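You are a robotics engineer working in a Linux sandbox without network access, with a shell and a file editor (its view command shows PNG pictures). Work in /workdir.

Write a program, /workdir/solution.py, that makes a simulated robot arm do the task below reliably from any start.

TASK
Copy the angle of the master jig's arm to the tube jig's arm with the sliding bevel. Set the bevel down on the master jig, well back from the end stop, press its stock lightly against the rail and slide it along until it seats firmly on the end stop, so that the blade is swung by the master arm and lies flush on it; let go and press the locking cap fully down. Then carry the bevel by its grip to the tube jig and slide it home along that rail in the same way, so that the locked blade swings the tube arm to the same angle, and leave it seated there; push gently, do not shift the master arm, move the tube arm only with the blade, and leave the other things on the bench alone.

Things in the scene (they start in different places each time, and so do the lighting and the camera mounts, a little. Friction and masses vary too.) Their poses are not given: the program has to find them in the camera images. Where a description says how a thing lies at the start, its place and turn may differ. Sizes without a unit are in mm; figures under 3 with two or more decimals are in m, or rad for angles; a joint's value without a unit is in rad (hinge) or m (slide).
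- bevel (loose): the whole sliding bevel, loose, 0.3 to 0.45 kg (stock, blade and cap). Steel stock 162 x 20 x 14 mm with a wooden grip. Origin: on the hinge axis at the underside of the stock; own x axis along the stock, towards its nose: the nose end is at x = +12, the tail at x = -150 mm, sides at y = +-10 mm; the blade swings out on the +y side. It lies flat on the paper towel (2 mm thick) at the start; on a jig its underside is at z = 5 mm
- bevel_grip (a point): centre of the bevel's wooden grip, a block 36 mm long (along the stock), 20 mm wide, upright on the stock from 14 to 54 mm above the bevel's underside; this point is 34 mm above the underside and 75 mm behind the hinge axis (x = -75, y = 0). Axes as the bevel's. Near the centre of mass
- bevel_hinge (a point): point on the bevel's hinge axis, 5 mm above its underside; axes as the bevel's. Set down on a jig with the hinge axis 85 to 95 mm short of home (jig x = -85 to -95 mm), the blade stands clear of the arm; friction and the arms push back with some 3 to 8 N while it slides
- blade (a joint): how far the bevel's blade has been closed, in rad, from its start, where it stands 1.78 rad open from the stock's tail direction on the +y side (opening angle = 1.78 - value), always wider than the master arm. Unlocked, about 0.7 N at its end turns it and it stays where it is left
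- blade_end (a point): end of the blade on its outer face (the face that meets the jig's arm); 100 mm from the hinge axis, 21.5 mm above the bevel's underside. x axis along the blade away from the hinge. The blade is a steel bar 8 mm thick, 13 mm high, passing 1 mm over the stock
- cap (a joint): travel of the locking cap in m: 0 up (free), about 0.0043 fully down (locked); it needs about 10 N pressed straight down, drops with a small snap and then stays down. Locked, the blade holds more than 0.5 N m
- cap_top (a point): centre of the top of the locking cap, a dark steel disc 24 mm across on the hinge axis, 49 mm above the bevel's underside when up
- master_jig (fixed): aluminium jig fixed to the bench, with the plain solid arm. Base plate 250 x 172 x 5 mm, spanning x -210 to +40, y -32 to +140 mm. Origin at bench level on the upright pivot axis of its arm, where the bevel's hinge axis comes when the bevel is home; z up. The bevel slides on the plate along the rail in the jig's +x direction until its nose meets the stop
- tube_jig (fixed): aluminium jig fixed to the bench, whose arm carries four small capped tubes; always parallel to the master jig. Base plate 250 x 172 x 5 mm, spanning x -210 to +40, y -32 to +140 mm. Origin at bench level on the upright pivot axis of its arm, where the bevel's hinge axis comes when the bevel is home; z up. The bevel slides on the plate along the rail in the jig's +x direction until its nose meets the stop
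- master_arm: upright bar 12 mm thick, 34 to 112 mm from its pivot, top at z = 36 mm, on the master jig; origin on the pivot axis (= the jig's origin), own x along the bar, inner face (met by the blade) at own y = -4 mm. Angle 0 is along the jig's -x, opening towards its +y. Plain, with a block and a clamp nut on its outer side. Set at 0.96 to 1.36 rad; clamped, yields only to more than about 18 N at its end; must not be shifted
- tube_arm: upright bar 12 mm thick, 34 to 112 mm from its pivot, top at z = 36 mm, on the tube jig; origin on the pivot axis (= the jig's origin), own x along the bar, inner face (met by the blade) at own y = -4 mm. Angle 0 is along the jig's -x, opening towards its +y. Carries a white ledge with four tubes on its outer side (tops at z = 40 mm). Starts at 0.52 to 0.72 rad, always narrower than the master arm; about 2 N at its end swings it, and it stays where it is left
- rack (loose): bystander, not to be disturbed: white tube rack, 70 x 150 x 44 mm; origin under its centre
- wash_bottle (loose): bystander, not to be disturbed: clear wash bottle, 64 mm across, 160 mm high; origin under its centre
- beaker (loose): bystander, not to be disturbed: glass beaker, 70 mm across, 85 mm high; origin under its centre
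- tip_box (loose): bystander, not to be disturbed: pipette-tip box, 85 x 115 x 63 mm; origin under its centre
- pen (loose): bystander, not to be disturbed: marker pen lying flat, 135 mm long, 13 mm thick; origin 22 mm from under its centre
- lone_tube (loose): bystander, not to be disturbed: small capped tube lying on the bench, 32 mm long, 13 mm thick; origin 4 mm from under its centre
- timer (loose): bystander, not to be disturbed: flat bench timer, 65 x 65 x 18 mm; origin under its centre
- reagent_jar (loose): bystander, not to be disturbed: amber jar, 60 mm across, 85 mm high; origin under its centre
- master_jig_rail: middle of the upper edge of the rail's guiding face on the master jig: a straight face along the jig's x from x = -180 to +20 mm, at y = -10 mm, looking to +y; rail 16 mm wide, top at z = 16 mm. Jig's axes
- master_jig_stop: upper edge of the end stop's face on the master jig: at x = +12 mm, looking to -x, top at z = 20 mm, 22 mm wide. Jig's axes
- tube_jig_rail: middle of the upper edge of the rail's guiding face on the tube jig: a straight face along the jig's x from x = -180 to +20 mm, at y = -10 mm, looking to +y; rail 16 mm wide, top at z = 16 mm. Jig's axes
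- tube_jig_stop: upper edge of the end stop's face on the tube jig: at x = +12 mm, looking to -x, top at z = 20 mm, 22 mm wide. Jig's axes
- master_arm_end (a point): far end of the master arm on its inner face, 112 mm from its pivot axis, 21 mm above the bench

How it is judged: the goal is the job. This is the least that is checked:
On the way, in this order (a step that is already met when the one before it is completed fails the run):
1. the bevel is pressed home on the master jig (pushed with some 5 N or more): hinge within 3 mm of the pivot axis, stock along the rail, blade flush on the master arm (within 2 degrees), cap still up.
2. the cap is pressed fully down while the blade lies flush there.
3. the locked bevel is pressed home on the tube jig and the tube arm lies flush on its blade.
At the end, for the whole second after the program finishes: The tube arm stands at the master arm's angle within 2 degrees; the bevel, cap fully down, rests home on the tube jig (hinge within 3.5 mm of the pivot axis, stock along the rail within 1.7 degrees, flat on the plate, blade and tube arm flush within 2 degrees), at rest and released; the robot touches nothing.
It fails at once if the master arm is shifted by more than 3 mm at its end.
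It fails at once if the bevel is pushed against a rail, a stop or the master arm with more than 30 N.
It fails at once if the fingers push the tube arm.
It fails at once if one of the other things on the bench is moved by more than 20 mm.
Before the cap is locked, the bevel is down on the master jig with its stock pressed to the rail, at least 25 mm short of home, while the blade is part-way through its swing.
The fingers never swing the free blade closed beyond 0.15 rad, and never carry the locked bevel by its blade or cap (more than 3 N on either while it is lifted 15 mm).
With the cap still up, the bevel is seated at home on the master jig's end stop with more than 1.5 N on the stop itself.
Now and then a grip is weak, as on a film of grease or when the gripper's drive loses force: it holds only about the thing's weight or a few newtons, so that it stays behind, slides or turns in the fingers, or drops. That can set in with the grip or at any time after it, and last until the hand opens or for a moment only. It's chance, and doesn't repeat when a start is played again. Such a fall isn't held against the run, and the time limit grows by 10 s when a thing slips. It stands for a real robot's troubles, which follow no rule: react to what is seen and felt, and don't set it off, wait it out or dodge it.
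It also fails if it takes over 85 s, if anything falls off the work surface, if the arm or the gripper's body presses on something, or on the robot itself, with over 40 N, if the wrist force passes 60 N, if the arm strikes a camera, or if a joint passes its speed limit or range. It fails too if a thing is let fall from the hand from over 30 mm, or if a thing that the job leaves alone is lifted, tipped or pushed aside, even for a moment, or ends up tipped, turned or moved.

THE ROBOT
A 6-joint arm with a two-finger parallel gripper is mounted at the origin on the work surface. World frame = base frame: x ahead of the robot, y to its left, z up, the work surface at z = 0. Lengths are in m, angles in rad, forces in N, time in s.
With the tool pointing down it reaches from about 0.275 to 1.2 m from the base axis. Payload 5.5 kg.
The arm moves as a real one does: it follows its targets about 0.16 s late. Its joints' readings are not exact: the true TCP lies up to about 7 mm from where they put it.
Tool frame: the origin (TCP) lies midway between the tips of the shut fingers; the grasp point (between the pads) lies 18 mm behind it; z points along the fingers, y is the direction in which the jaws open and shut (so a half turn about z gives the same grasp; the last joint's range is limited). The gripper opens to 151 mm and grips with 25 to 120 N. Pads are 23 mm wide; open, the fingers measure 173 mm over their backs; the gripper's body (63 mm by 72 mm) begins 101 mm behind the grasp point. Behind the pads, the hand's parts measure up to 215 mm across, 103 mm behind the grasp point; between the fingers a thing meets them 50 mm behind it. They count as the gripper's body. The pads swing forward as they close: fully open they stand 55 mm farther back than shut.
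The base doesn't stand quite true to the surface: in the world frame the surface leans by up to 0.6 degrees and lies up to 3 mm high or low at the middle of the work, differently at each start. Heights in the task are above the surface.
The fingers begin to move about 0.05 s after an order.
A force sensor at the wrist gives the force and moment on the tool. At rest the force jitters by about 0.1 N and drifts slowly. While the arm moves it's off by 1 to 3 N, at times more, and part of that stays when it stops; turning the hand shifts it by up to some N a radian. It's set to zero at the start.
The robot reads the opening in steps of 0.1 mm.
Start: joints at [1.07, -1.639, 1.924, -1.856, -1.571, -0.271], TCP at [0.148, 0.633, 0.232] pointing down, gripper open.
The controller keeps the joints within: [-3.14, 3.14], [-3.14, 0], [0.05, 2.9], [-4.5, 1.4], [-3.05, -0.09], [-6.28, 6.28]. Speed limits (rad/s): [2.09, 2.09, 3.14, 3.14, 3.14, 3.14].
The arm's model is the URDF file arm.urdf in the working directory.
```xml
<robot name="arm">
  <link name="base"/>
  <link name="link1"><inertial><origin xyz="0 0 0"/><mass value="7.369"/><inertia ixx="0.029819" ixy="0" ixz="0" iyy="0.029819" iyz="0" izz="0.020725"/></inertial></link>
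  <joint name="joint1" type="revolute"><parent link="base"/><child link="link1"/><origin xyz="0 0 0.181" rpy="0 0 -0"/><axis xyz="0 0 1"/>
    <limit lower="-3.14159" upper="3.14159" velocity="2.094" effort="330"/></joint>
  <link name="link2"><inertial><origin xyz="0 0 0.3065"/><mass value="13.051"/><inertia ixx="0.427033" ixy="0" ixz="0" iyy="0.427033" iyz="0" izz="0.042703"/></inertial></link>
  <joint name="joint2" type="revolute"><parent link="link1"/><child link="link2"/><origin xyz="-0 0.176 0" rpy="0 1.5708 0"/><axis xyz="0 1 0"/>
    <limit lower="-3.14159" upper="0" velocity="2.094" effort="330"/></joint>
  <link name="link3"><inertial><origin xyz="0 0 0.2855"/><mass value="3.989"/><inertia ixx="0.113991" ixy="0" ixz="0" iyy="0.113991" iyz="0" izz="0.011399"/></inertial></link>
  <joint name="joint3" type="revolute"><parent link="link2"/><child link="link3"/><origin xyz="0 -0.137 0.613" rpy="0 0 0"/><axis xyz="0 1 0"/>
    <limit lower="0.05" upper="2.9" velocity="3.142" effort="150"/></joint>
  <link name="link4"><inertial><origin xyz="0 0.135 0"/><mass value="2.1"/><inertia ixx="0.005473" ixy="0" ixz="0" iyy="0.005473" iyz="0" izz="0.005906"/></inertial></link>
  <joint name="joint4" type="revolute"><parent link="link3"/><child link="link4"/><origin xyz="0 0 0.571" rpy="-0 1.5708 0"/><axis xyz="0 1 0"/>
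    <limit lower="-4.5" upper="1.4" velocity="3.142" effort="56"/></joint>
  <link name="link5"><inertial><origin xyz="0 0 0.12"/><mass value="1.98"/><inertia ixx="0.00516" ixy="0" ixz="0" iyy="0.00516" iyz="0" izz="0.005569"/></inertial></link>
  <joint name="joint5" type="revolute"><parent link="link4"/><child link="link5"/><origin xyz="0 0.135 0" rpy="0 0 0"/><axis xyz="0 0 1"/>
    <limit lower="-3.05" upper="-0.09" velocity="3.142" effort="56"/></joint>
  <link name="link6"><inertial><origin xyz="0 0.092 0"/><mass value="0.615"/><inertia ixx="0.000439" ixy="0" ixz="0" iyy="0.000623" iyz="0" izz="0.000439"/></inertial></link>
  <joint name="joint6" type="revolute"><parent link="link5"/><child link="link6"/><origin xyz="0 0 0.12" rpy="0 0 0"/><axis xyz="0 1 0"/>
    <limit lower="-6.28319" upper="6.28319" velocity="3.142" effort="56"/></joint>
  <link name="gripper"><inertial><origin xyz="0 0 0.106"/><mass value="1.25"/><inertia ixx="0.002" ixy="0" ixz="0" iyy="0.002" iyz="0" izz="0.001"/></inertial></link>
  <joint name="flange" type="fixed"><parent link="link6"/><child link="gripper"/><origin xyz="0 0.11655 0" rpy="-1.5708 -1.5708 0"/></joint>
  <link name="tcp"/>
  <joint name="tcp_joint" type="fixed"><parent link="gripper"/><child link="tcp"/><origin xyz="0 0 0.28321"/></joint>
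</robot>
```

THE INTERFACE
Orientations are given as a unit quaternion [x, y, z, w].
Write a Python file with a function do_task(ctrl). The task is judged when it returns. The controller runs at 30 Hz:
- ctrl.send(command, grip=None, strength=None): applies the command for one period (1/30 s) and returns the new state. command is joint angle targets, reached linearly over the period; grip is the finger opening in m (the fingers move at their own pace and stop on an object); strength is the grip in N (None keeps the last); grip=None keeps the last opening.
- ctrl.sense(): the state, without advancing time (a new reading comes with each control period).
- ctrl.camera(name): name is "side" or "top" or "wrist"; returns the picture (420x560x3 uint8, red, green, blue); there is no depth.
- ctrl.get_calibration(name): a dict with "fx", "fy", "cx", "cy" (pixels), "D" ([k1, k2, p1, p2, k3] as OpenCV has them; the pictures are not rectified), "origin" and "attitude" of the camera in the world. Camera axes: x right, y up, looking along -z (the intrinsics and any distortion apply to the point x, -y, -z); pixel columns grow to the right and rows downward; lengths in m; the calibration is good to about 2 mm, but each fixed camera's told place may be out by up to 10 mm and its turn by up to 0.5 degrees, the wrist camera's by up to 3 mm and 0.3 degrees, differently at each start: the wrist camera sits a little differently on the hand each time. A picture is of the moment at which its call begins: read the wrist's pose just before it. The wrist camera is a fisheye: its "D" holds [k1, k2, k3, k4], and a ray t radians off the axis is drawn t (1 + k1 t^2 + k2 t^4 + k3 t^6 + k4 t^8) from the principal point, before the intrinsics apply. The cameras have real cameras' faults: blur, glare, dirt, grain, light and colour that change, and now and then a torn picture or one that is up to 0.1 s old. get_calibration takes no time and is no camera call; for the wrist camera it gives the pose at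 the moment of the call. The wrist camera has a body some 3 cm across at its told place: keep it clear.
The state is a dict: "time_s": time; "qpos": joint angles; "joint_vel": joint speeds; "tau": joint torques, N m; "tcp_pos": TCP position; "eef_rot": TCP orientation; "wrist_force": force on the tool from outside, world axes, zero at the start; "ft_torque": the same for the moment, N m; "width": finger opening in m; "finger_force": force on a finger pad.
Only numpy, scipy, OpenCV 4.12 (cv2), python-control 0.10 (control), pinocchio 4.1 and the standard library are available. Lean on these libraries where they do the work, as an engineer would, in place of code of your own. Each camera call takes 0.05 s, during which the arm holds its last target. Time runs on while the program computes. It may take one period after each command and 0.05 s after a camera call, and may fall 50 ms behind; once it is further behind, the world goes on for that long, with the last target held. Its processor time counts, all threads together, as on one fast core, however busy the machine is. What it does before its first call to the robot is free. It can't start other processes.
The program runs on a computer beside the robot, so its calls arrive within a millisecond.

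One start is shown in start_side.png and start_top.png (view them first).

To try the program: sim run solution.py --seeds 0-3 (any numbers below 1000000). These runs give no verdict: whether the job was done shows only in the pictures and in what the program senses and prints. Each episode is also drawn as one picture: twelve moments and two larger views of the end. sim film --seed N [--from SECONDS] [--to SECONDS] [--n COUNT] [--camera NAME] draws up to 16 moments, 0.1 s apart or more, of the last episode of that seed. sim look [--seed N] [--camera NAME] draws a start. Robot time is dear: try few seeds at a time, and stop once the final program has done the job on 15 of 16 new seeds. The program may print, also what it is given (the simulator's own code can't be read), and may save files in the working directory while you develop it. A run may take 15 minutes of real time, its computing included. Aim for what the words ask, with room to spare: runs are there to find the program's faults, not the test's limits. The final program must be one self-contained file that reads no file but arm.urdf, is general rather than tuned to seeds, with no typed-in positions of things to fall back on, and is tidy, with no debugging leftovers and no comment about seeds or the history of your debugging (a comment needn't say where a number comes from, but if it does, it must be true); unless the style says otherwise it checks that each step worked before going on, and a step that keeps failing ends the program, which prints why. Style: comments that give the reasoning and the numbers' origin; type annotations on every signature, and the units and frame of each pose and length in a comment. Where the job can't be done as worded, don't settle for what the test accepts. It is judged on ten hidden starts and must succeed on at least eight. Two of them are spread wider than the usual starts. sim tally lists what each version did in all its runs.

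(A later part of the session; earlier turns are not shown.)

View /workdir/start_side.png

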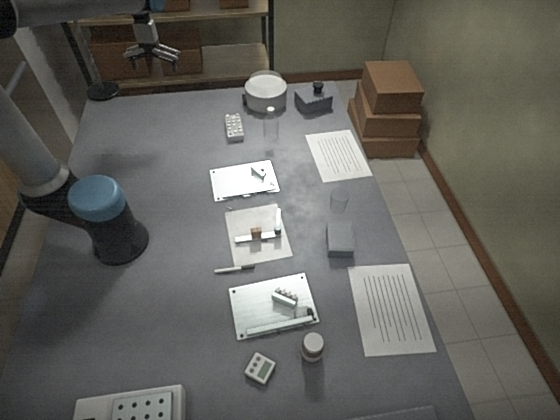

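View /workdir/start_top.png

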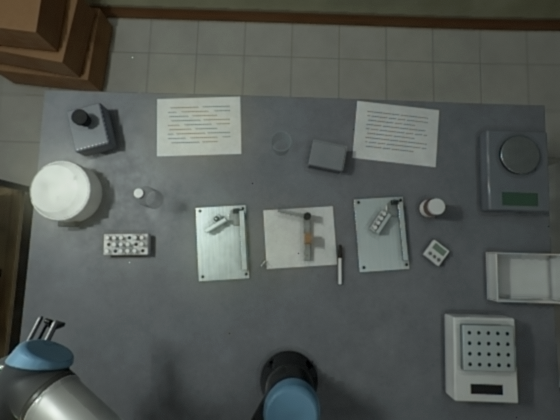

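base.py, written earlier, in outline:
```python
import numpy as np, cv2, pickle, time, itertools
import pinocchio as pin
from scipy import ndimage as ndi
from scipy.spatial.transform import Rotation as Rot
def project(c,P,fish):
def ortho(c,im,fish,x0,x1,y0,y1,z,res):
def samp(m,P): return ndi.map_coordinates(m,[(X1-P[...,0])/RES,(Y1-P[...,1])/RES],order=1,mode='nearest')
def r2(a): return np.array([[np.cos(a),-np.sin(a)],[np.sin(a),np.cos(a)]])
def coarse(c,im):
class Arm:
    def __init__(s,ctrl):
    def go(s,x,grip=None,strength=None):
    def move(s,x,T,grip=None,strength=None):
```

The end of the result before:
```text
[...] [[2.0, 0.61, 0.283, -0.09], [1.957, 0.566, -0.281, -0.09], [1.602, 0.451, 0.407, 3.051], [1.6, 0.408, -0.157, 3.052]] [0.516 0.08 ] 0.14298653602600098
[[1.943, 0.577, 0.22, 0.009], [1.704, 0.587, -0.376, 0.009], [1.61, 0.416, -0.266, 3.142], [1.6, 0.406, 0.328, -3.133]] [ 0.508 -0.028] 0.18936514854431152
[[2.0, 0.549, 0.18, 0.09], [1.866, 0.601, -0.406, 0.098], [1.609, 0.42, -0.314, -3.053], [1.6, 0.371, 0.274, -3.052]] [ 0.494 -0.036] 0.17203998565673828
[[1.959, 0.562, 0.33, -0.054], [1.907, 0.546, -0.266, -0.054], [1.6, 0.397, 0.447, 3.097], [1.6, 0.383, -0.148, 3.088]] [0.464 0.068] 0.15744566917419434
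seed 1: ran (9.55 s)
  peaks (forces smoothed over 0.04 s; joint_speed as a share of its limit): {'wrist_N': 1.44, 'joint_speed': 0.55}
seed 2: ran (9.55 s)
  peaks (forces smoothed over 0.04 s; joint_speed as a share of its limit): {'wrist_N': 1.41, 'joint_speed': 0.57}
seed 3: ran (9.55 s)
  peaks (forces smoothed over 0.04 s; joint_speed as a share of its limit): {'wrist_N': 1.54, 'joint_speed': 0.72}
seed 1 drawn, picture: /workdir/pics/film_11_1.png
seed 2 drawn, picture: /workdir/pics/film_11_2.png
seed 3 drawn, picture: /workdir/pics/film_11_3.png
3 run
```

```bash
cd /workdir; python - <<'E'
from base import *
import glob
rows=[]
for f in sorted(glob.glob('d/e1_*')):
    top,J,g,D,log=pickle.load(open(f,'rb'))
    rows.append(np.hstack([d[2][...,::-1] for d in D[::2]]))
cv2.imwrite('m.png',np.vstack(rows))
import matplotlib.pyplot as plt
t=[s['time_s'] for x,s in log]
fig,a=plt.subplots(4,1,figsize=(14,12))
a[0].plot(t,[x[:3] for x,s in log]);a[0].plot(t,[s['tcp_pos'] for x,s in log],'--')
a[1].plot(t,[s['wrist_force'] for x,s in log]);a[2].plot(t,[s['ft_torque'] for x,s in log]);a[3].plot(t,[s['width'] for x,s in log])
plt.savefig('p.png')
E
```

View /workdir/m.png

View /workdir/p.png

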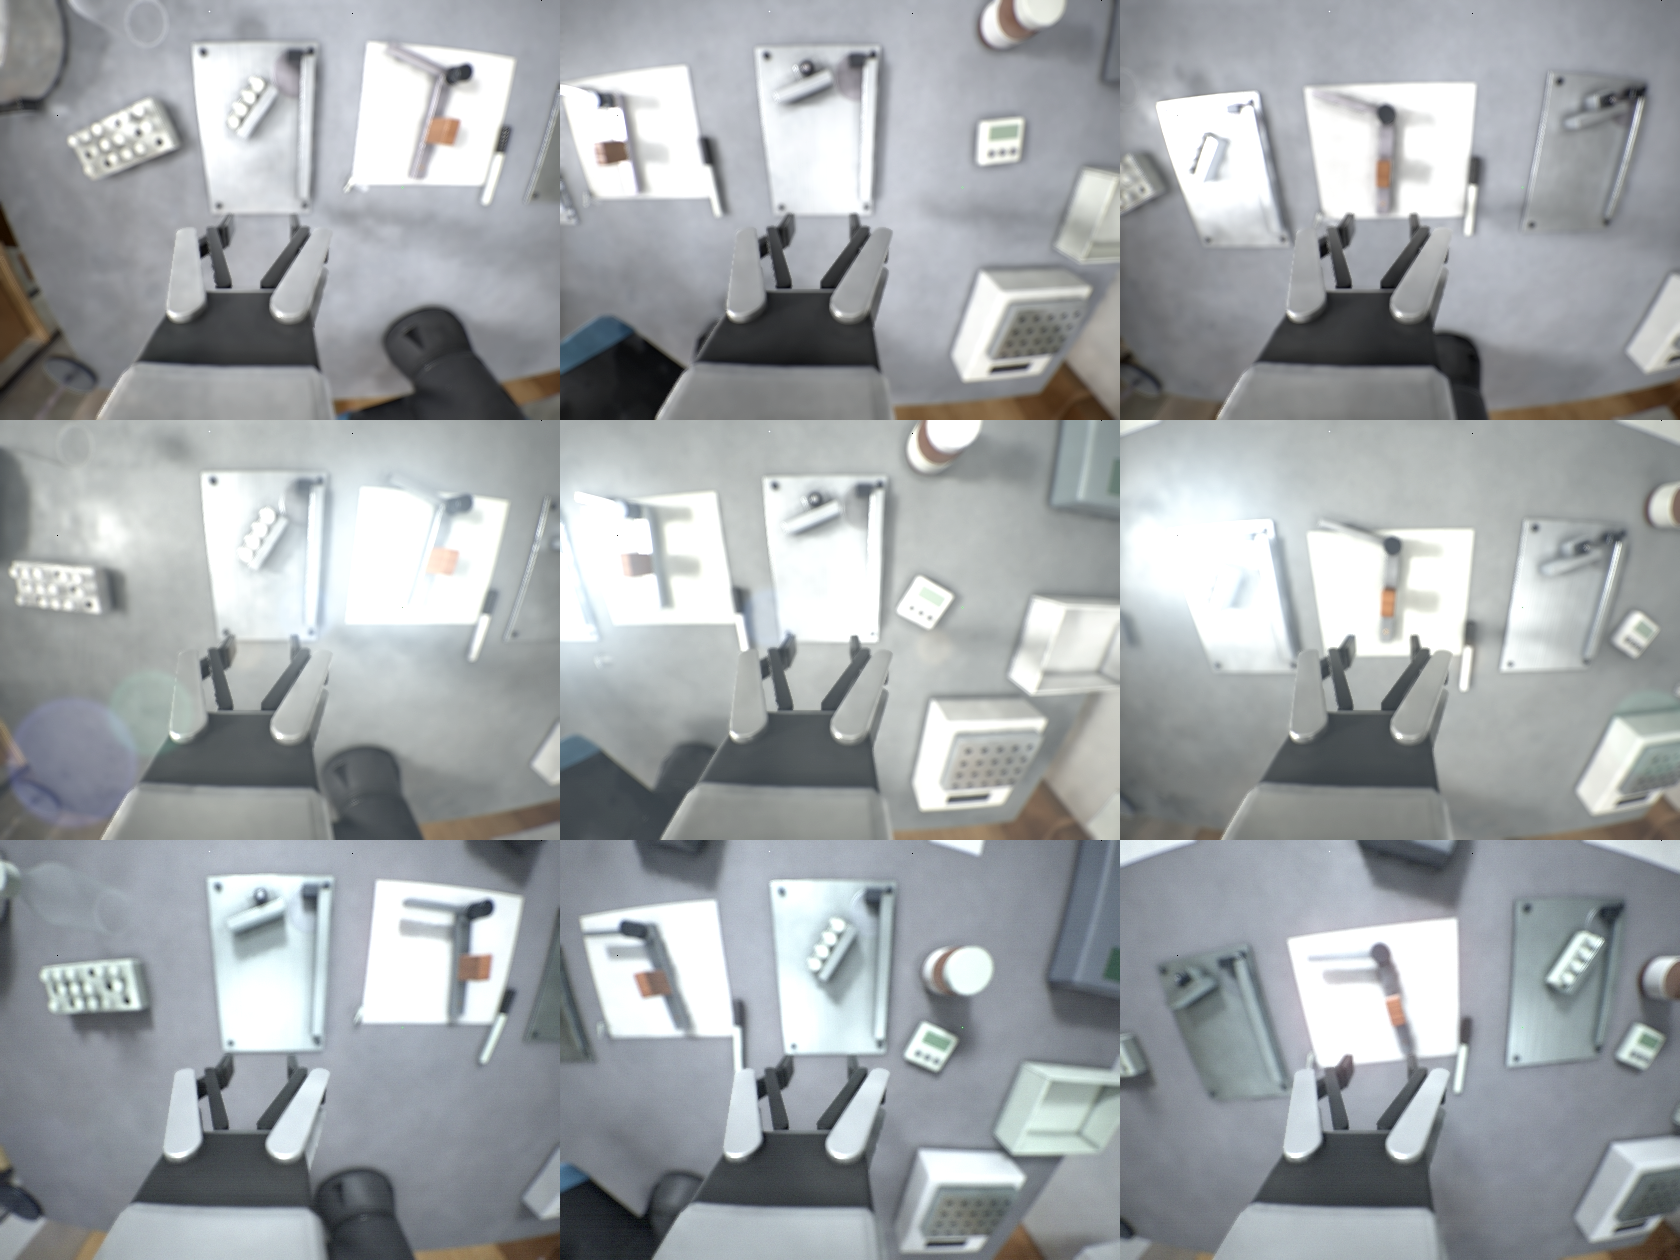

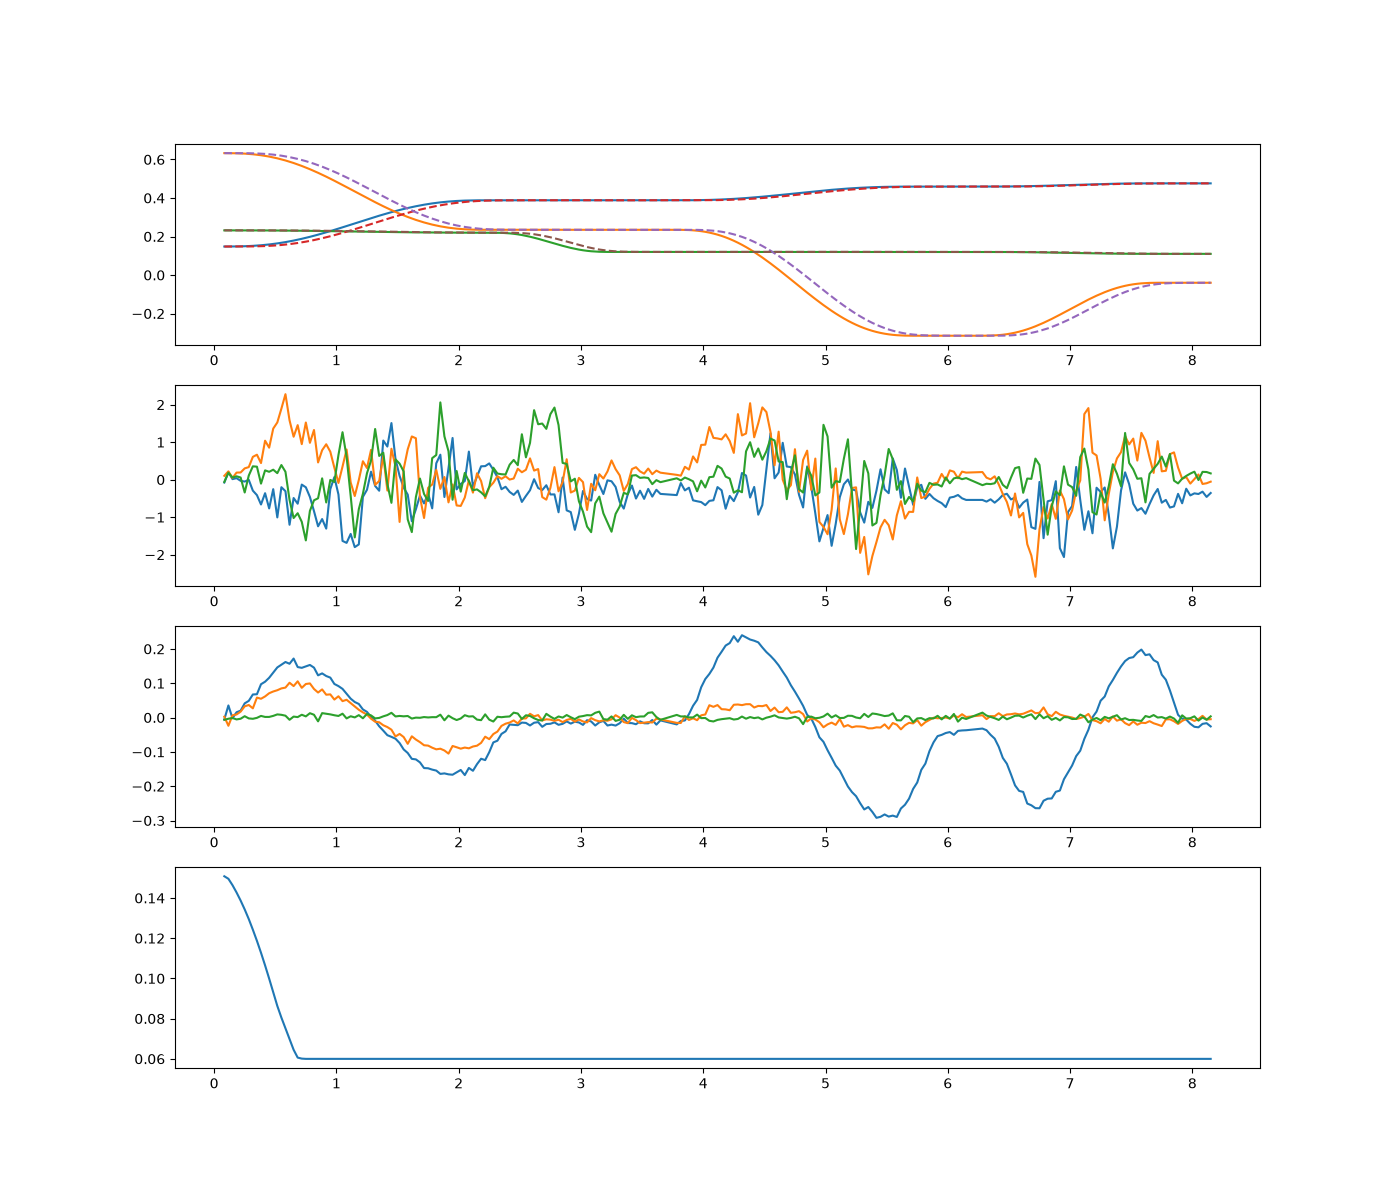

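```bash
cd /workdir; cat > v2.py <<'E'
from base import *
import glob
rows=[]
for f in sorted(glob.glob('d/e1_*')):
    top,J,g,D,log=pickle.load(open(f,'rb'))
    r=[]
    for k,d in enumerate(D[::2]):
        if k<2: c=np.array(J[k][1:3])+r2(J[k][3])@[-.085,.054];z=.005
        else: c=g+[0,.03];z=.051
        r.append(ortho(d[1],d[2],True,c[0]-.15,c[0]+.15,c[1]-.125,c[1]+.125,z,.0005)[:600,:500,::-1])
    rows.append(np.hstack(r))
cv2.imwrite('m.png',np.vstack(rows))
E
python v2.py
```

View /workdir/m.png

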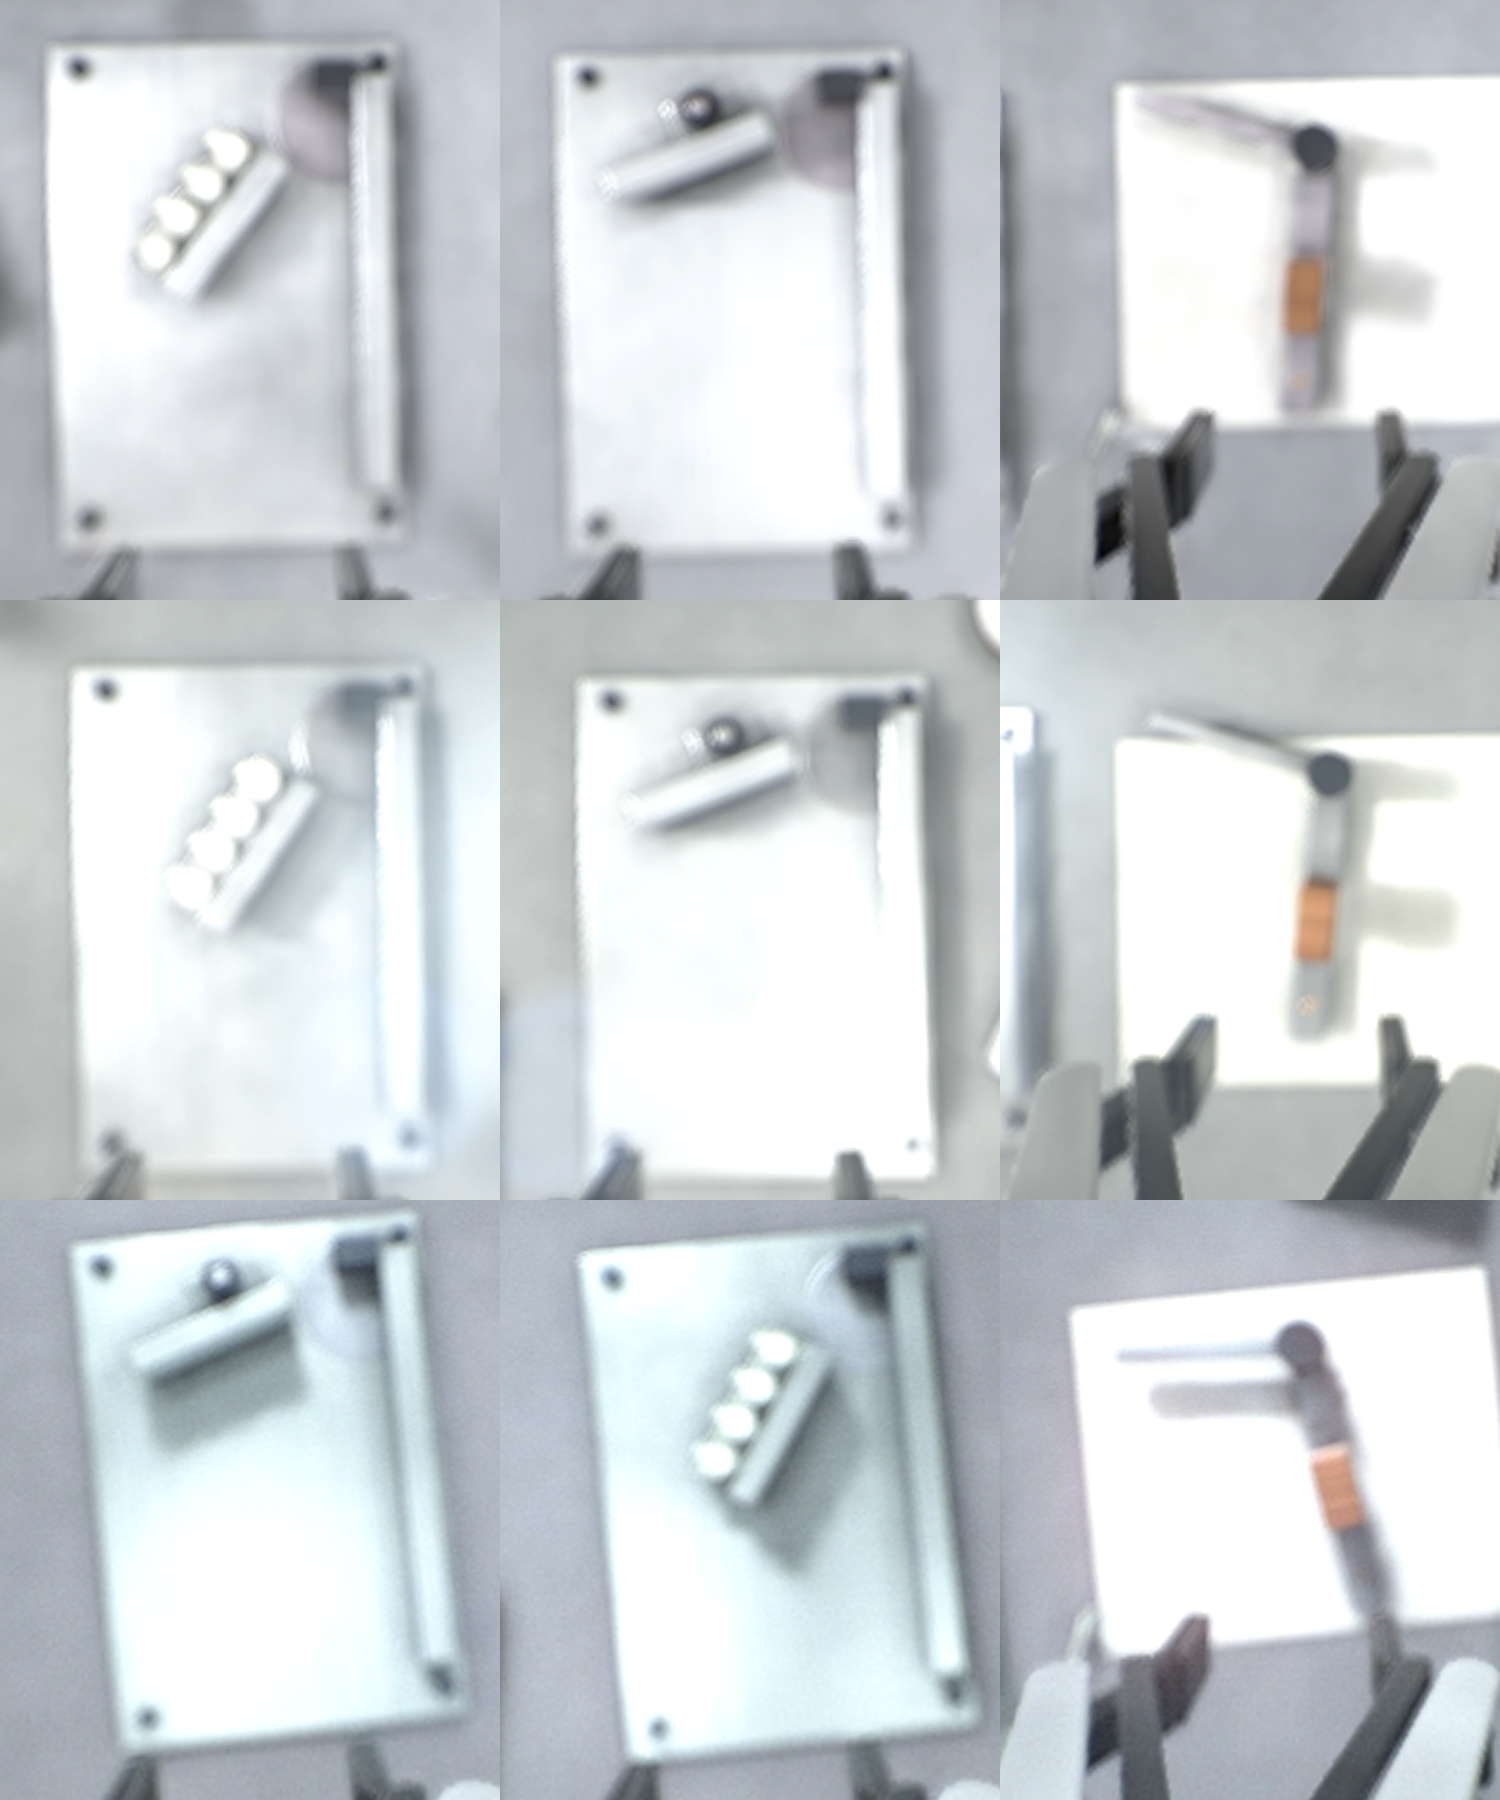

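```bash
cd /workdir; cat > part_vision.py <<'E'
from __future__ import annotations

import itertools
from dataclasses import dataclass
from typing import Any, Callable

import cv2
import numpy as np
import pinocchio as pin
from scipy import ndimage
from scipy.spatial.transform import Rotation

Array = np.ndarray

SCREWS = np.array([-0.198 - 0.020j, -0.198 + 0.128j, 0.028 + 0.128j, 0.028 - 0.020j])
PLATE_MIDDLE = -0.085 + 0.054j
STOP_MIDDLE = 0.021 + 0.002j
PLATE_TOP = 0.005
SCREW_TOP = 0.007
ARM_TOP = 0.036
GRIP_BEHIND = 0.075
GRIP_TOP = 0.054
CAP_TOP = 0.049
CAP_RADIUS = 0.012


class Failure(Exception):
    pass


def wrap(angle):
    return (angle + np.pi) % (2 * np.pi) - np.pi


@dataclass(frozen=True)
class Pose:
    xy: complex
    z: float
    yaw: float

    def point(self, local):
        return self.xy + local * np.exp(1j * self.yaw)

    def local(self, point):
        return (point - self.xy) * np.exp(-1j * self.yaw)

    def shifted(self, xy=0, z=0.0, yaw=0.0):
        return Pose(complex(self.point(xy)), self.z + z, self.yaw + yaw)

    def seen_from(self, frame):
        return Pose(complex(frame.local(self.xy)), self.z - frame.z, wrap(self.yaw - frame.yaw))


@dataclass(frozen=True)
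class View:
    image: Array
    calibration: dict
    fisheye: bool


class Plan:
    def __init__(self, view, centre, half, step):
        cal = view.calibration
        self.step, self.z = step, centre.z
        self.corner = centre.shifted(-half)
        self.eye = complex(*cal["origin"][:2])
        self.range = cal["origin"][2] - centre.z
        along, start = step * np.exp(1j * centre.yaw), self.corner.xy - self.eye
        pixel_to_world = np.array([[along.real, -along.imag, start.real], [along.imag, along.real, start.imag], [0, 0, -self.range]])
        world_to_camera = np.diag([1, -1, -1]) @ Rotation.from_quat(cal["attitude"]).as_matrix().T
        intrinsics = np.array([[cal["fx"], 0, cal["cx"]], [0, cal["fy"], cal["cy"]], [0, 0, 1]])
        size = (round(2 * half.real / step) + 1, round(2 * half.imag / step) + 1)
        maps = (cv2.fisheye if view.fisheye else cv2).initUndistortRectifyMap(
            intrinsics, np.asarray(cal["D"], float), np.linalg.inv(world_to_camera @ pixel_to_world), np.eye(3), size, cv2.CV_32FC1)
        self.rgb = cv2.remap(view.image, *maps, cv2.INTER_CUBIC, borderMode=cv2.BORDER_REPLICATE).astype(np.float32)
        self.grey = np.log(self.rgb.mean(axis=2) + 8)

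    def blur(self, layer, sigma):
        return cv2.GaussianBlur(layer, (0, 0), sigma / self.step)

    def sample(self, layer, points, z=None):
        if z is not None:
            points = self.eye + (points - self.eye) * self.range / (self.range + self.z - z)
        pixels = np.atleast_1d(self.corner.local(points) / self.step)
        return ndimage.map_coordinates(layer, [pixels.imag, pixels.real], order=1, mode="nearest")

    def peaks(self, layer, least, spacing, most):
        size = 2 * round(spacing / self.step) + 1
        top = (layer == cv2.dilate(layer, np.ones((size, size), np.uint8))) & (layer > least)
        rows, cols = np.nonzero(top[1:-1, 1:-1])
        order = np.argsort(-layer[rows + 1, cols + 1])[:most]
        rows, cols = rows[order] + 1, cols[order] + 1
        def vertex(before, after):
            return (before - after) / (2 * (before + after - 2 * layer[rows, cols]) - 1e-9)
        return self.corner.point(self.step * (cols + vertex(layer[rows, cols - 1], layer[rows, cols + 1]) + 1j * (rows + vertex(layer[rows - 1, cols], layer[rows + 1, cols]))))

    def dark_spots(self, sigma):
        smooth = self.blur(self.grey, sigma)
        xx, yy, xy = (cv2.Sobel(smooth, -1, *order) for order in ((2, 0), (0, 2), (1, 1)))
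        return ((xx + yy) / 2 - np.hypot((xx - yy) / 2, xy)) * (sigma / self.step) ** 2

    def edges(self, layer, sigma, soft):
        """world-frame gradient, saturating"""
        smooth = self.blur(layer, sigma)
        slope = (cv2.Sobel(smooth, -1, 1, 0) + 1j * cv2.Sobel(smooth, -1, 0, 1)) / (8 * self.step)
        return slope / (np.abs(slope) + soft) * np.exp(1j * self.corner.yaw)

    def orange(self):
        red, green, blue = cv2.split(self.blur(self.rgb, 0.001))
        tint = (red - (green + 3 * blue) / 4) / (red + green + blue + 30)
        return tint - np.median(tint[::4, ::4])


def match_jigs(plan, sigma, scale_slack):
    spots = plan.dark_spots(sigma)
    found = plan.peaks(spots, 0.03, 0.006, 150)
    gaps = found[None, :] - found[:, None]
    turns, origins = [], []
    for a, b in itertools.combinations(SCREWS, 2):
        first, second = np.nonzero(np.abs(np.abs(gaps / (b - a)) - 1) < scale_slack)
        turns.append(gaps[first, second] / (b - a))
        origins.append(found[first] - a * turns[-1])
    turn, origin = np.concatenate(turns)[:, None], np.concatenate(origins)[:, None]
    smooth = plan.blur(plan.grey, 0.003)
    screws = np.sqrt(np.clip(plan.sample(spots, origin + turn * SCREWS) / 0.3, 0, 1)).sum(axis=1)
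    stop = plan.sample(smooth, origin + turn * (2 * PLATE_MIDDLE - STOP_MIDDLE)) - plan.sample(smooth, origin + turn * STOP_MIDDLE, 0.02)
    score = screws + np.tanh(stop[:, 0] / 0.3)
    edges = plan.edges(plan.grey, 0.0015, 15)
    best = np.argsort(-score)[:200]
    turn, origin, score = turn[best], origin[best], score[best]
    span = np.linspace(-0.9, 0.9, 12)
    for outward, half_out, half_along in ((1, .125, .086), (-1, .125, .086), (1j, .086, .125), (-1j, .086, .125)):
        rim = origin + turn * (PLATE_MIDDLE + outward * (half_out + 1j * half_along * span))
        score = score + np.abs((plan.sample(edges, rim) * np.conj(turn * outward)).real.mean(axis=1))
    jigs = []
    for k in np.argsort(-score):
        middle = origin[k, 0] + turn[k, 0] * PLATE_MIDDLE
        if any(abs(middle - jig.point(PLATE_MIDDLE)) < 0.15 for _, jig in jigs):
            continue
        misses = np.abs(found[None, :] - (origin[k] + turn[k] * SCREWS)[:, None])
        seen = misses.min(axis=1) < 0.005
        if seen.sum() < 3:
            continue
        A=np.c_[np.ones(4), SCREWS][seen]; y=found[misses.argmin(axis=1)][seen]
        (shift, gain), res, *_ = np.linalg.lstsq(A, y)
        scale = abs(gain)
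        jigs.append((score[k], Pose(plan.eye + (shift - plan.eye) / scale, plan.z + plan.range * (1 - 1 / scale) - SCREW_TOP, float(np.angle(gain)))))
        if len(jigs)<3: print('    ',round(score[k],2),seen.sum(),np.round(np.abs(A@[shift,gain]-y)*1000,1), np.round(plan.sample(spots,y),2))
    return jigs


def arm_bearing(view, jig):
    plan = Plan(view, jig.shifted(-0.04 + 0.06j, ARM_TOP), 0.09 + 0.08j, 0.001)
    angles = np.linspace(0.45, 1.7, 60)
    points = jig.point(-np.exp(-1j * angles)[:, None] * np.linspace(0.05, 0.11, 30))
    weight = (np.abs(plan.sample(plan.edges(plan.grey, 0.001, 40), points)) ** 2).mean(axis=1)
    return float(np.average(angles, weights=weight))


def outline(corners, count):
    """points and inward normals"""
    points, normals = [], []
    for a, b in corners:
        points.append(np.linspace(a, b, count))
        normals.append(np.full(count, 1j * (b - a) / abs(b - a)))
    return np.concatenate(points), np.concatenate(normals)

RING = np.exp(2j * np.pi * np.arange(24) / 24)
GRIP_RIM = outline([(-0.090 - 0.01j, -0.060 - 0.01j), (-0.057 - 0.007j, -0.057 + 0.007j), (-0.060 + 0.01j, -0.090 + 0.01j), (-0.093 + 0.007j, -0.093 - 0.007j)], 6)

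from scipy import optimize
def fit_bevel(view, near, reach):
    plan = Plan(view, near.shifted(z=GRIP_TOP), (reach + 0.1) * (1 + 1j), 0.001 if view.fisheye else 0.002)
    orange = plan.orange()
    blob = plan.blur(orange, 0.007) - plan.blur(orange, 0.02)
    grips = plan.peaks(blob, 0.01, 0.015, 20)
    grips = grips[np.abs(grips - near.xy) < reach][:3]
    wood, steel = plan.edges(orange, 0.001, 10), plan.edges(plan.grey, 0.001, 30)
    def score(grip, yaw):
        turn = np.exp(1j * yaw)[..., None]
        hinge = grip[..., None] + GRIP_BEHIND * turn
        rim = (plan.sample(wood, hinge + turn * GRIP_RIM[0]) * np.conj(turn * GRIP_RIM[1])).real.mean(axis=-1)
        cap = (plan.sample(steel, hinge + CAP_RADIUS * RING, near.z + CAP_TOP) * np.conj(RING)).real.mean(axis=-1)
        return rim, cap
    nudges = (np.arange(-2, 3)[:, None] + 1j * np.arange(-2, 3)).ravel() * 0.002
    grip, yaw = (a.ravel() for a in np.meshgrid((grips[:, None] + nudges).ravel(), np.radians(np.arange(0, 360, 2.5))))
    k = np.argmax(sum(score(grip, yaw)))
    def pose(v): return grip[k:k+1] + (v[0] + 1j * v[1]) / 1000, yaw[k:k+1] + v[2] / 75
    r = optimize.minimize(lambda v: -sum(score(*pose(v)))[0], np.zeros(3), method="Nelder-Mead", options=dict(initial_simplex=np.vstack([np.zeros(3), np.eye(3)]), xatol=0.1, fatol=1e-3))
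    g, y = pose(r.x)
    print('    bev',np.round(score(g,y),2).ravel())
    return Pose(g[0], near.z, wrap(y[0])).shifted(GRIP_BEHIND)
E
cat > t1.py <<'E'
from part_vision import *
import glob,pickle,time
def P(p): return f"({p.xy.real*1000:.1f},{p.xy.imag*1000:.1f},z{p.z*1000:.1f},{np.degrees(p.yaw):.2f})"
def top(v):
    t=time.time()
    J=match_jigs(Plan(v,Pose(.58+0j,SCREW_TOP,0),.38+.75j,.002),.004,.03)
    print('top',[(round(s,2),P(j)) for s,j in J[:3]],time.time()-t)
    J=sorted([Pose(j.xy,0,j.yaw) for s,j in J[:2]],key=lambda j:-j.xy.imag)
    print('  arms',[round(arm_bearing(v,j),2) for j in J]);t=time.time()
    b=fit_bevel(v,Pose(np.mean([j.point(PLATE_MIDDLE) for j in J]),.002,0),.2);print('  ',P(b),time.time()-t)
    return J,b
for f in sorted(glob.glob('d/p_*')):
    s,D=pickle.load(open(f,'rb')); top(View(D['top'][1],D['top'][0],False))
for f in sorted(glob.glob('d/e1_*')):
    tp,_,g,D,log=pickle.load(open(f,'rb'))
    print(f)
    J,b=top(View(tp[1],tp[0],False))
    for k,d in enumerate(D):
        v=View(d[2],d[1],True);t=time.time()
        if k<4:
            j=match_jigs(Plan(v,J[k//2].shifted(PLATE_MIDDLE,SCREW_TOP),.16+.125j,.001),.0035,.06)[0][1]
            print('  wrist',P(j),round(arm_bearing(v,j),2),time.time()-t)
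        else: print('  wrist',P(fit_bevel(v,b.shifted(-.075),.05)),time.time()-t)
E
python t1.py
```

```text
     7.4 4 [0.6 0.2 0.5 0.8] [0.69 0.92 0.76 0.58]
     7.11 4 [0.7 0.5 0.6 0.8] [0.67 0.76 0.82 0.51]
top [(np.float64(7.4), '(528.8,324.2,z-18.2,1.02)'), (np.float64(7.11), '(557.9,-270.9,z-14.4,0.83)'), (np.float64(4.06), '(476.5,-480.2,z15.5,-81.22)')] 0.16140961647033691
  arms [0.89, 1.37]
    bev [0.36 0.79]
   (530.3,103.9,z2.0,-3.66) 0.07354521751403809
     7.39 4 [0.7 0.7 0.5 0.6] [0.62 0.68 0.65 0.43]
     6.86 4 [0.6 0.1 0.9 1.1] [0.54 0.6  0.55 0.4 ]
top [(np.float64(7.39), '(564.0,205.4,z-19.2,5.71)'), (np.float64(6.86), '(635.5,-353.4,z-23.3,5.60)'), (np.float64(4.92), '(458.6,-15.2,z34.2,-81.94)')] 0.10767126083374023
  arms [1.23, 1.02]
    bev [0.4  0.72]
   (581.6,-18.5,z2.0,14.41) 0.08333587646484375
     7.3 4 [0.4 0.3 0.1 0.3] [0.62 0.87 0.92 0.56]
     6.74 4 [0.2 0.2 0.4 0.4] [0.66 0.74 0.75 0.68]
top [(np.float64(7.3), '(576.7,-373.7,z-15.8,0.59)'), (np.float64(6.74), '(573.4,170.4,z-9.0,0.70)'), (np.float64(3.62), '(572.6,154.9,z-5.4,86.14)')] 0.09748697280883789
  arms [0.89, 1.34]
    bev [0.47 0.77]
   (572.8,-35.0,z2.0,-4.30) 0.1231684684753418
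     7.84 4 [0.2 0.3 0.2 0. ] [0.68 0.85 0.69 0.6 ]
     7.75 4 [0.5 0.3 0.2 0.4] [0.5  0.79 0.66 0.53]
top [(np.float64(7.84), '(535.4,-240.0,z-13.4,-5.89)'), (np.float64(7.75), '(603.6,342.4,z-10.6,-5.98)')] 0.06511855125427246
  arms [0.84, 1.38]
    bev [0.27 0.63]
   (527.8,102.8,z2.0,4.05) 0.10839557647705078
     7.35 4 [0.5 0.5 0.2 0.2] [0.79 0.91 0.82 0.45]
     7.27 4 [0.4 0.5 0.4 0.3] [0.77 0.88 0.76 0.61]
top [(np.float64(7.35), '(567.7,-284.4,z-19.9,-5.09)'), (np.float64(7.27), '(612.1,288.4,z-23.6,-5.34)'), (np.float64(3.46), '(568.5,-328.7,z-10.2,79.93)')] 0.0680999755859375
  arms [0.81, 1.47]
    bev [0.39 0.75]
   (586.4,87.7,z2.0,7.32) 0.10165953636169434
     7.63 4 [0.1 0.2 0.2 0.1] [0.65 0.83 0.78 0.41]
     7.42 4 [0.8 0.4 0.4 0.8] [0.49 0.74 0.56 0.43]
top [(np.float64(7.63), '(587.8,-382.8,z-28.4,0.28)'), (np.float64(7.42), '(577.9,223.7,z-20.8,0.23)'), (np.float64(3.74), '(642.7,98.6,z-4.6,32.57)')] 0.05666518211364746
  arms [0.83, 1.23]
    bev [0.35 0.76]
   (575.7,-14.2,z2.0,9.20) 0.18111371994018555
     7.08 4 [0.2 0.1 0.4 0.4] [0.75 0.99 0.8  0.82]
     7.07 4 [0.6 0.5 0.7 0.7] [0.82 0.9  0.9  0.69]
top [(np.float64(7.08), '(549.3,183.1,z-13.7,5.06)'), (np.float64(7.07), '(599.7,-409.0,z-8.4,5.14)'), (np.float64(3.83), '(844.7,626.5,z-14.0,-6.79)')] 0.061269283294677734
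  arms [1.39, 0.99]
    bev [0.45 0.79]
   (565.5,-26.5,z2.0,6.26) 0.0773921012878418
     7.86 4 [0.4 0.2 0.5 0.6] [0.75 0.92 0.86 0.68]
     7.24 4 [0.3 0.1 0.3 0.4] [0.7  0.88 0.75 0.54]
top [(np.float64(7.86), '(562.8,334.5,z-15.1,-2.73)'), (np.float64(7.24), '(547.3,-268.7,z-20.0,-2.99)'), (np.float64(4.12), '(732.3,-54.1,z-29.7,-4.44)')] 0.08449983596801758
  arms [0.84, 1.43]
    bev [0.4  0.77]
   (533.4,78.4,z2.0,10.92) 0.08855557441711426
d/e1_1799215863391.pkl
     7.4 4 [0.6 0.2 0.5 0.8] [0.69 0.92 0.76 0.58]
     7.11 4 [0.7 0.5 0.6 0.8] [0.67 0.76 0.82 0.51]
top [(np.float64(7.4), '(528.8,324.2,z-18.2,1.02)'), (np.float64(7.11), '(557.9,-270.9,z-14.4,0.83)'), (np.float64(4.06), '(476.5,-480.2,z15.5,-81.22)')] 0.08123087882995605
  arms [0.89, 1.37]
    bev [0.36 0.79]
   (530.3,103.9,z2.0,-3.66) 0.08937382698059082
     7.02 4 [0.4 0.1 0.7 0.8] [0.44 0.54 0.85 0.6 ]
  wrist (534.1,328.5,z-2.1,1.18) 0.87 0.03940248489379883
     7.01 4 [0.4 0.1 0.7 0.8] [0.44 0.55 0.86 0.61]
  wrist (534.1,328.5,z-2.1,1.19) 0.86 0.03528642654418945
     7.36 4 [0.5 0.2 0.4 0.6] [0.39 0.49 0.9  0.62]
  wrist (558.3,-263.0,z-4.5,1.20) 1.3 0.03520011901855469
     7.33 4 [0.5 0.2 0.4 0.6] [0.4  0.48 0.91 0.63]
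  wrist (558.3,-263.0,z-4.5,1.19) 1.3 0.034825801849365234
    bev [0.62 0.78]
  wrist (534.7,109.5,z2.0,-4.35) 0.09068799018859863
    bev [0.62 0.78]
  wrist (534.7,109.6,z2.0,-4.33) 0.09603309631347656
d/e1_1799215864094.pkl
     7.3 4 [0.4 0.3 0.1 0.3] [0.62 0.87 0.92 0.56]
     6.74 4 [0.2 0.2 0.4 0.4] [0.66 0.74 0.75 0.68]
top [(np.float64(7.3), '(576.7,-373.7,z-15.8,0.59)'), (np.float64(6.74), '(573.4,170.4,z-9.0,0.70)'), (np.float64(3.62), '(572.6,154.9,z-5.4,86.14)')] 0.0804893970489502
  arms [0.89, 1.34]
    bev [0.47 0.77]
   (572.8,-35.0,z2.0,-4.30) 0.14425992965698242
     6.33 4 [0.4 0.6 0.7 0.5] [0.25 0.26 0.7  0.25]
  wrist (566.1,165.4,z-1.1,0.70) 0.85 0.03405332565307617
     6.32 4 [0.4 0.6 0.7 0.6] [0.25 0.27 0.7  0.25]
  wrist (566.1,165.4,z-1.1,0.69) 0.84 0.03494548797607422
     5.76 3 [0.3 0.5 0.6] [0.13 0.69 0.41]
  wrist (565.0,-375.4,z-5.0,0.88) 1.32 0.0336606502532959
     5.74 3 [0.3 0.5 0.6] [0.13 0.69 0.41]
  wrist (565.0,-375.4,z-5.1,0.87) 1.32 0.03314566612243652
    bev [0.61 0.74]
  wrist (566.0,-41.7,z2.0,-5.65) 0.08270478248596191
    bev [0.61 0.74]
  wrist (566.0,-41.7,z2.0,-5.65) 0.08135795593261719
d/e1_1799215865980.pkl
     7.39 4 [0.7 0.7 0.5 0.6] [0.62 0.68 0.65 0.43]
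     6.86 4 [0.6 0.1 0.9 1.1] [0.54 0.6  0.55 0.4 ]
top [(np.float64(7.39), '(564.0,205.4,z-19.2,5.71)'), (np.float64(6.86), '(635.5,-353.4,z-23.3,5.60)'), (np.float64(4.92), '(458.6,-15.2,z34.2,-81.94)')] 0.06522750854492188
  arms [1.23, 1.02]
    bev [0.4  0.72]
   (581.6,-18.5,z2.0,14.41) 0.08278870582580566
     7.3 3 [0.4 0.7 0.6] [0.52 0.69 0.37]
  wrist (573.9,190.8,z-0.2,5.94) 1.25 0.03795266151428223
     7.28 3 [0.4 0.8 0.6] [0.52 0.68 0.37]
  wrist (573.8,190.8,z0.0,5.92) 1.25 0.03331756591796875
     7.32 3 [0.5 0.8 0.7] [0.42 0.57 0.44]
  wrist (639.8,-364.1,z-0.7,5.96) 0.85 0.033559560775756836
     7.32 3 [0.5 0.8 0.7] [0.42 0.58 0.43]
  wrist (639.7,-364.1,z-0.6,5.96) 0.85 0.03346848487854004
    bev [0.59 0.64]
  wrist (592.3,-35.6,z2.0,14.24) 0.09181857109069824
    bev [0.59 0.65]
  wrist (592.3,-35.8,z2.0,14.12) 0.0952913761138916
```

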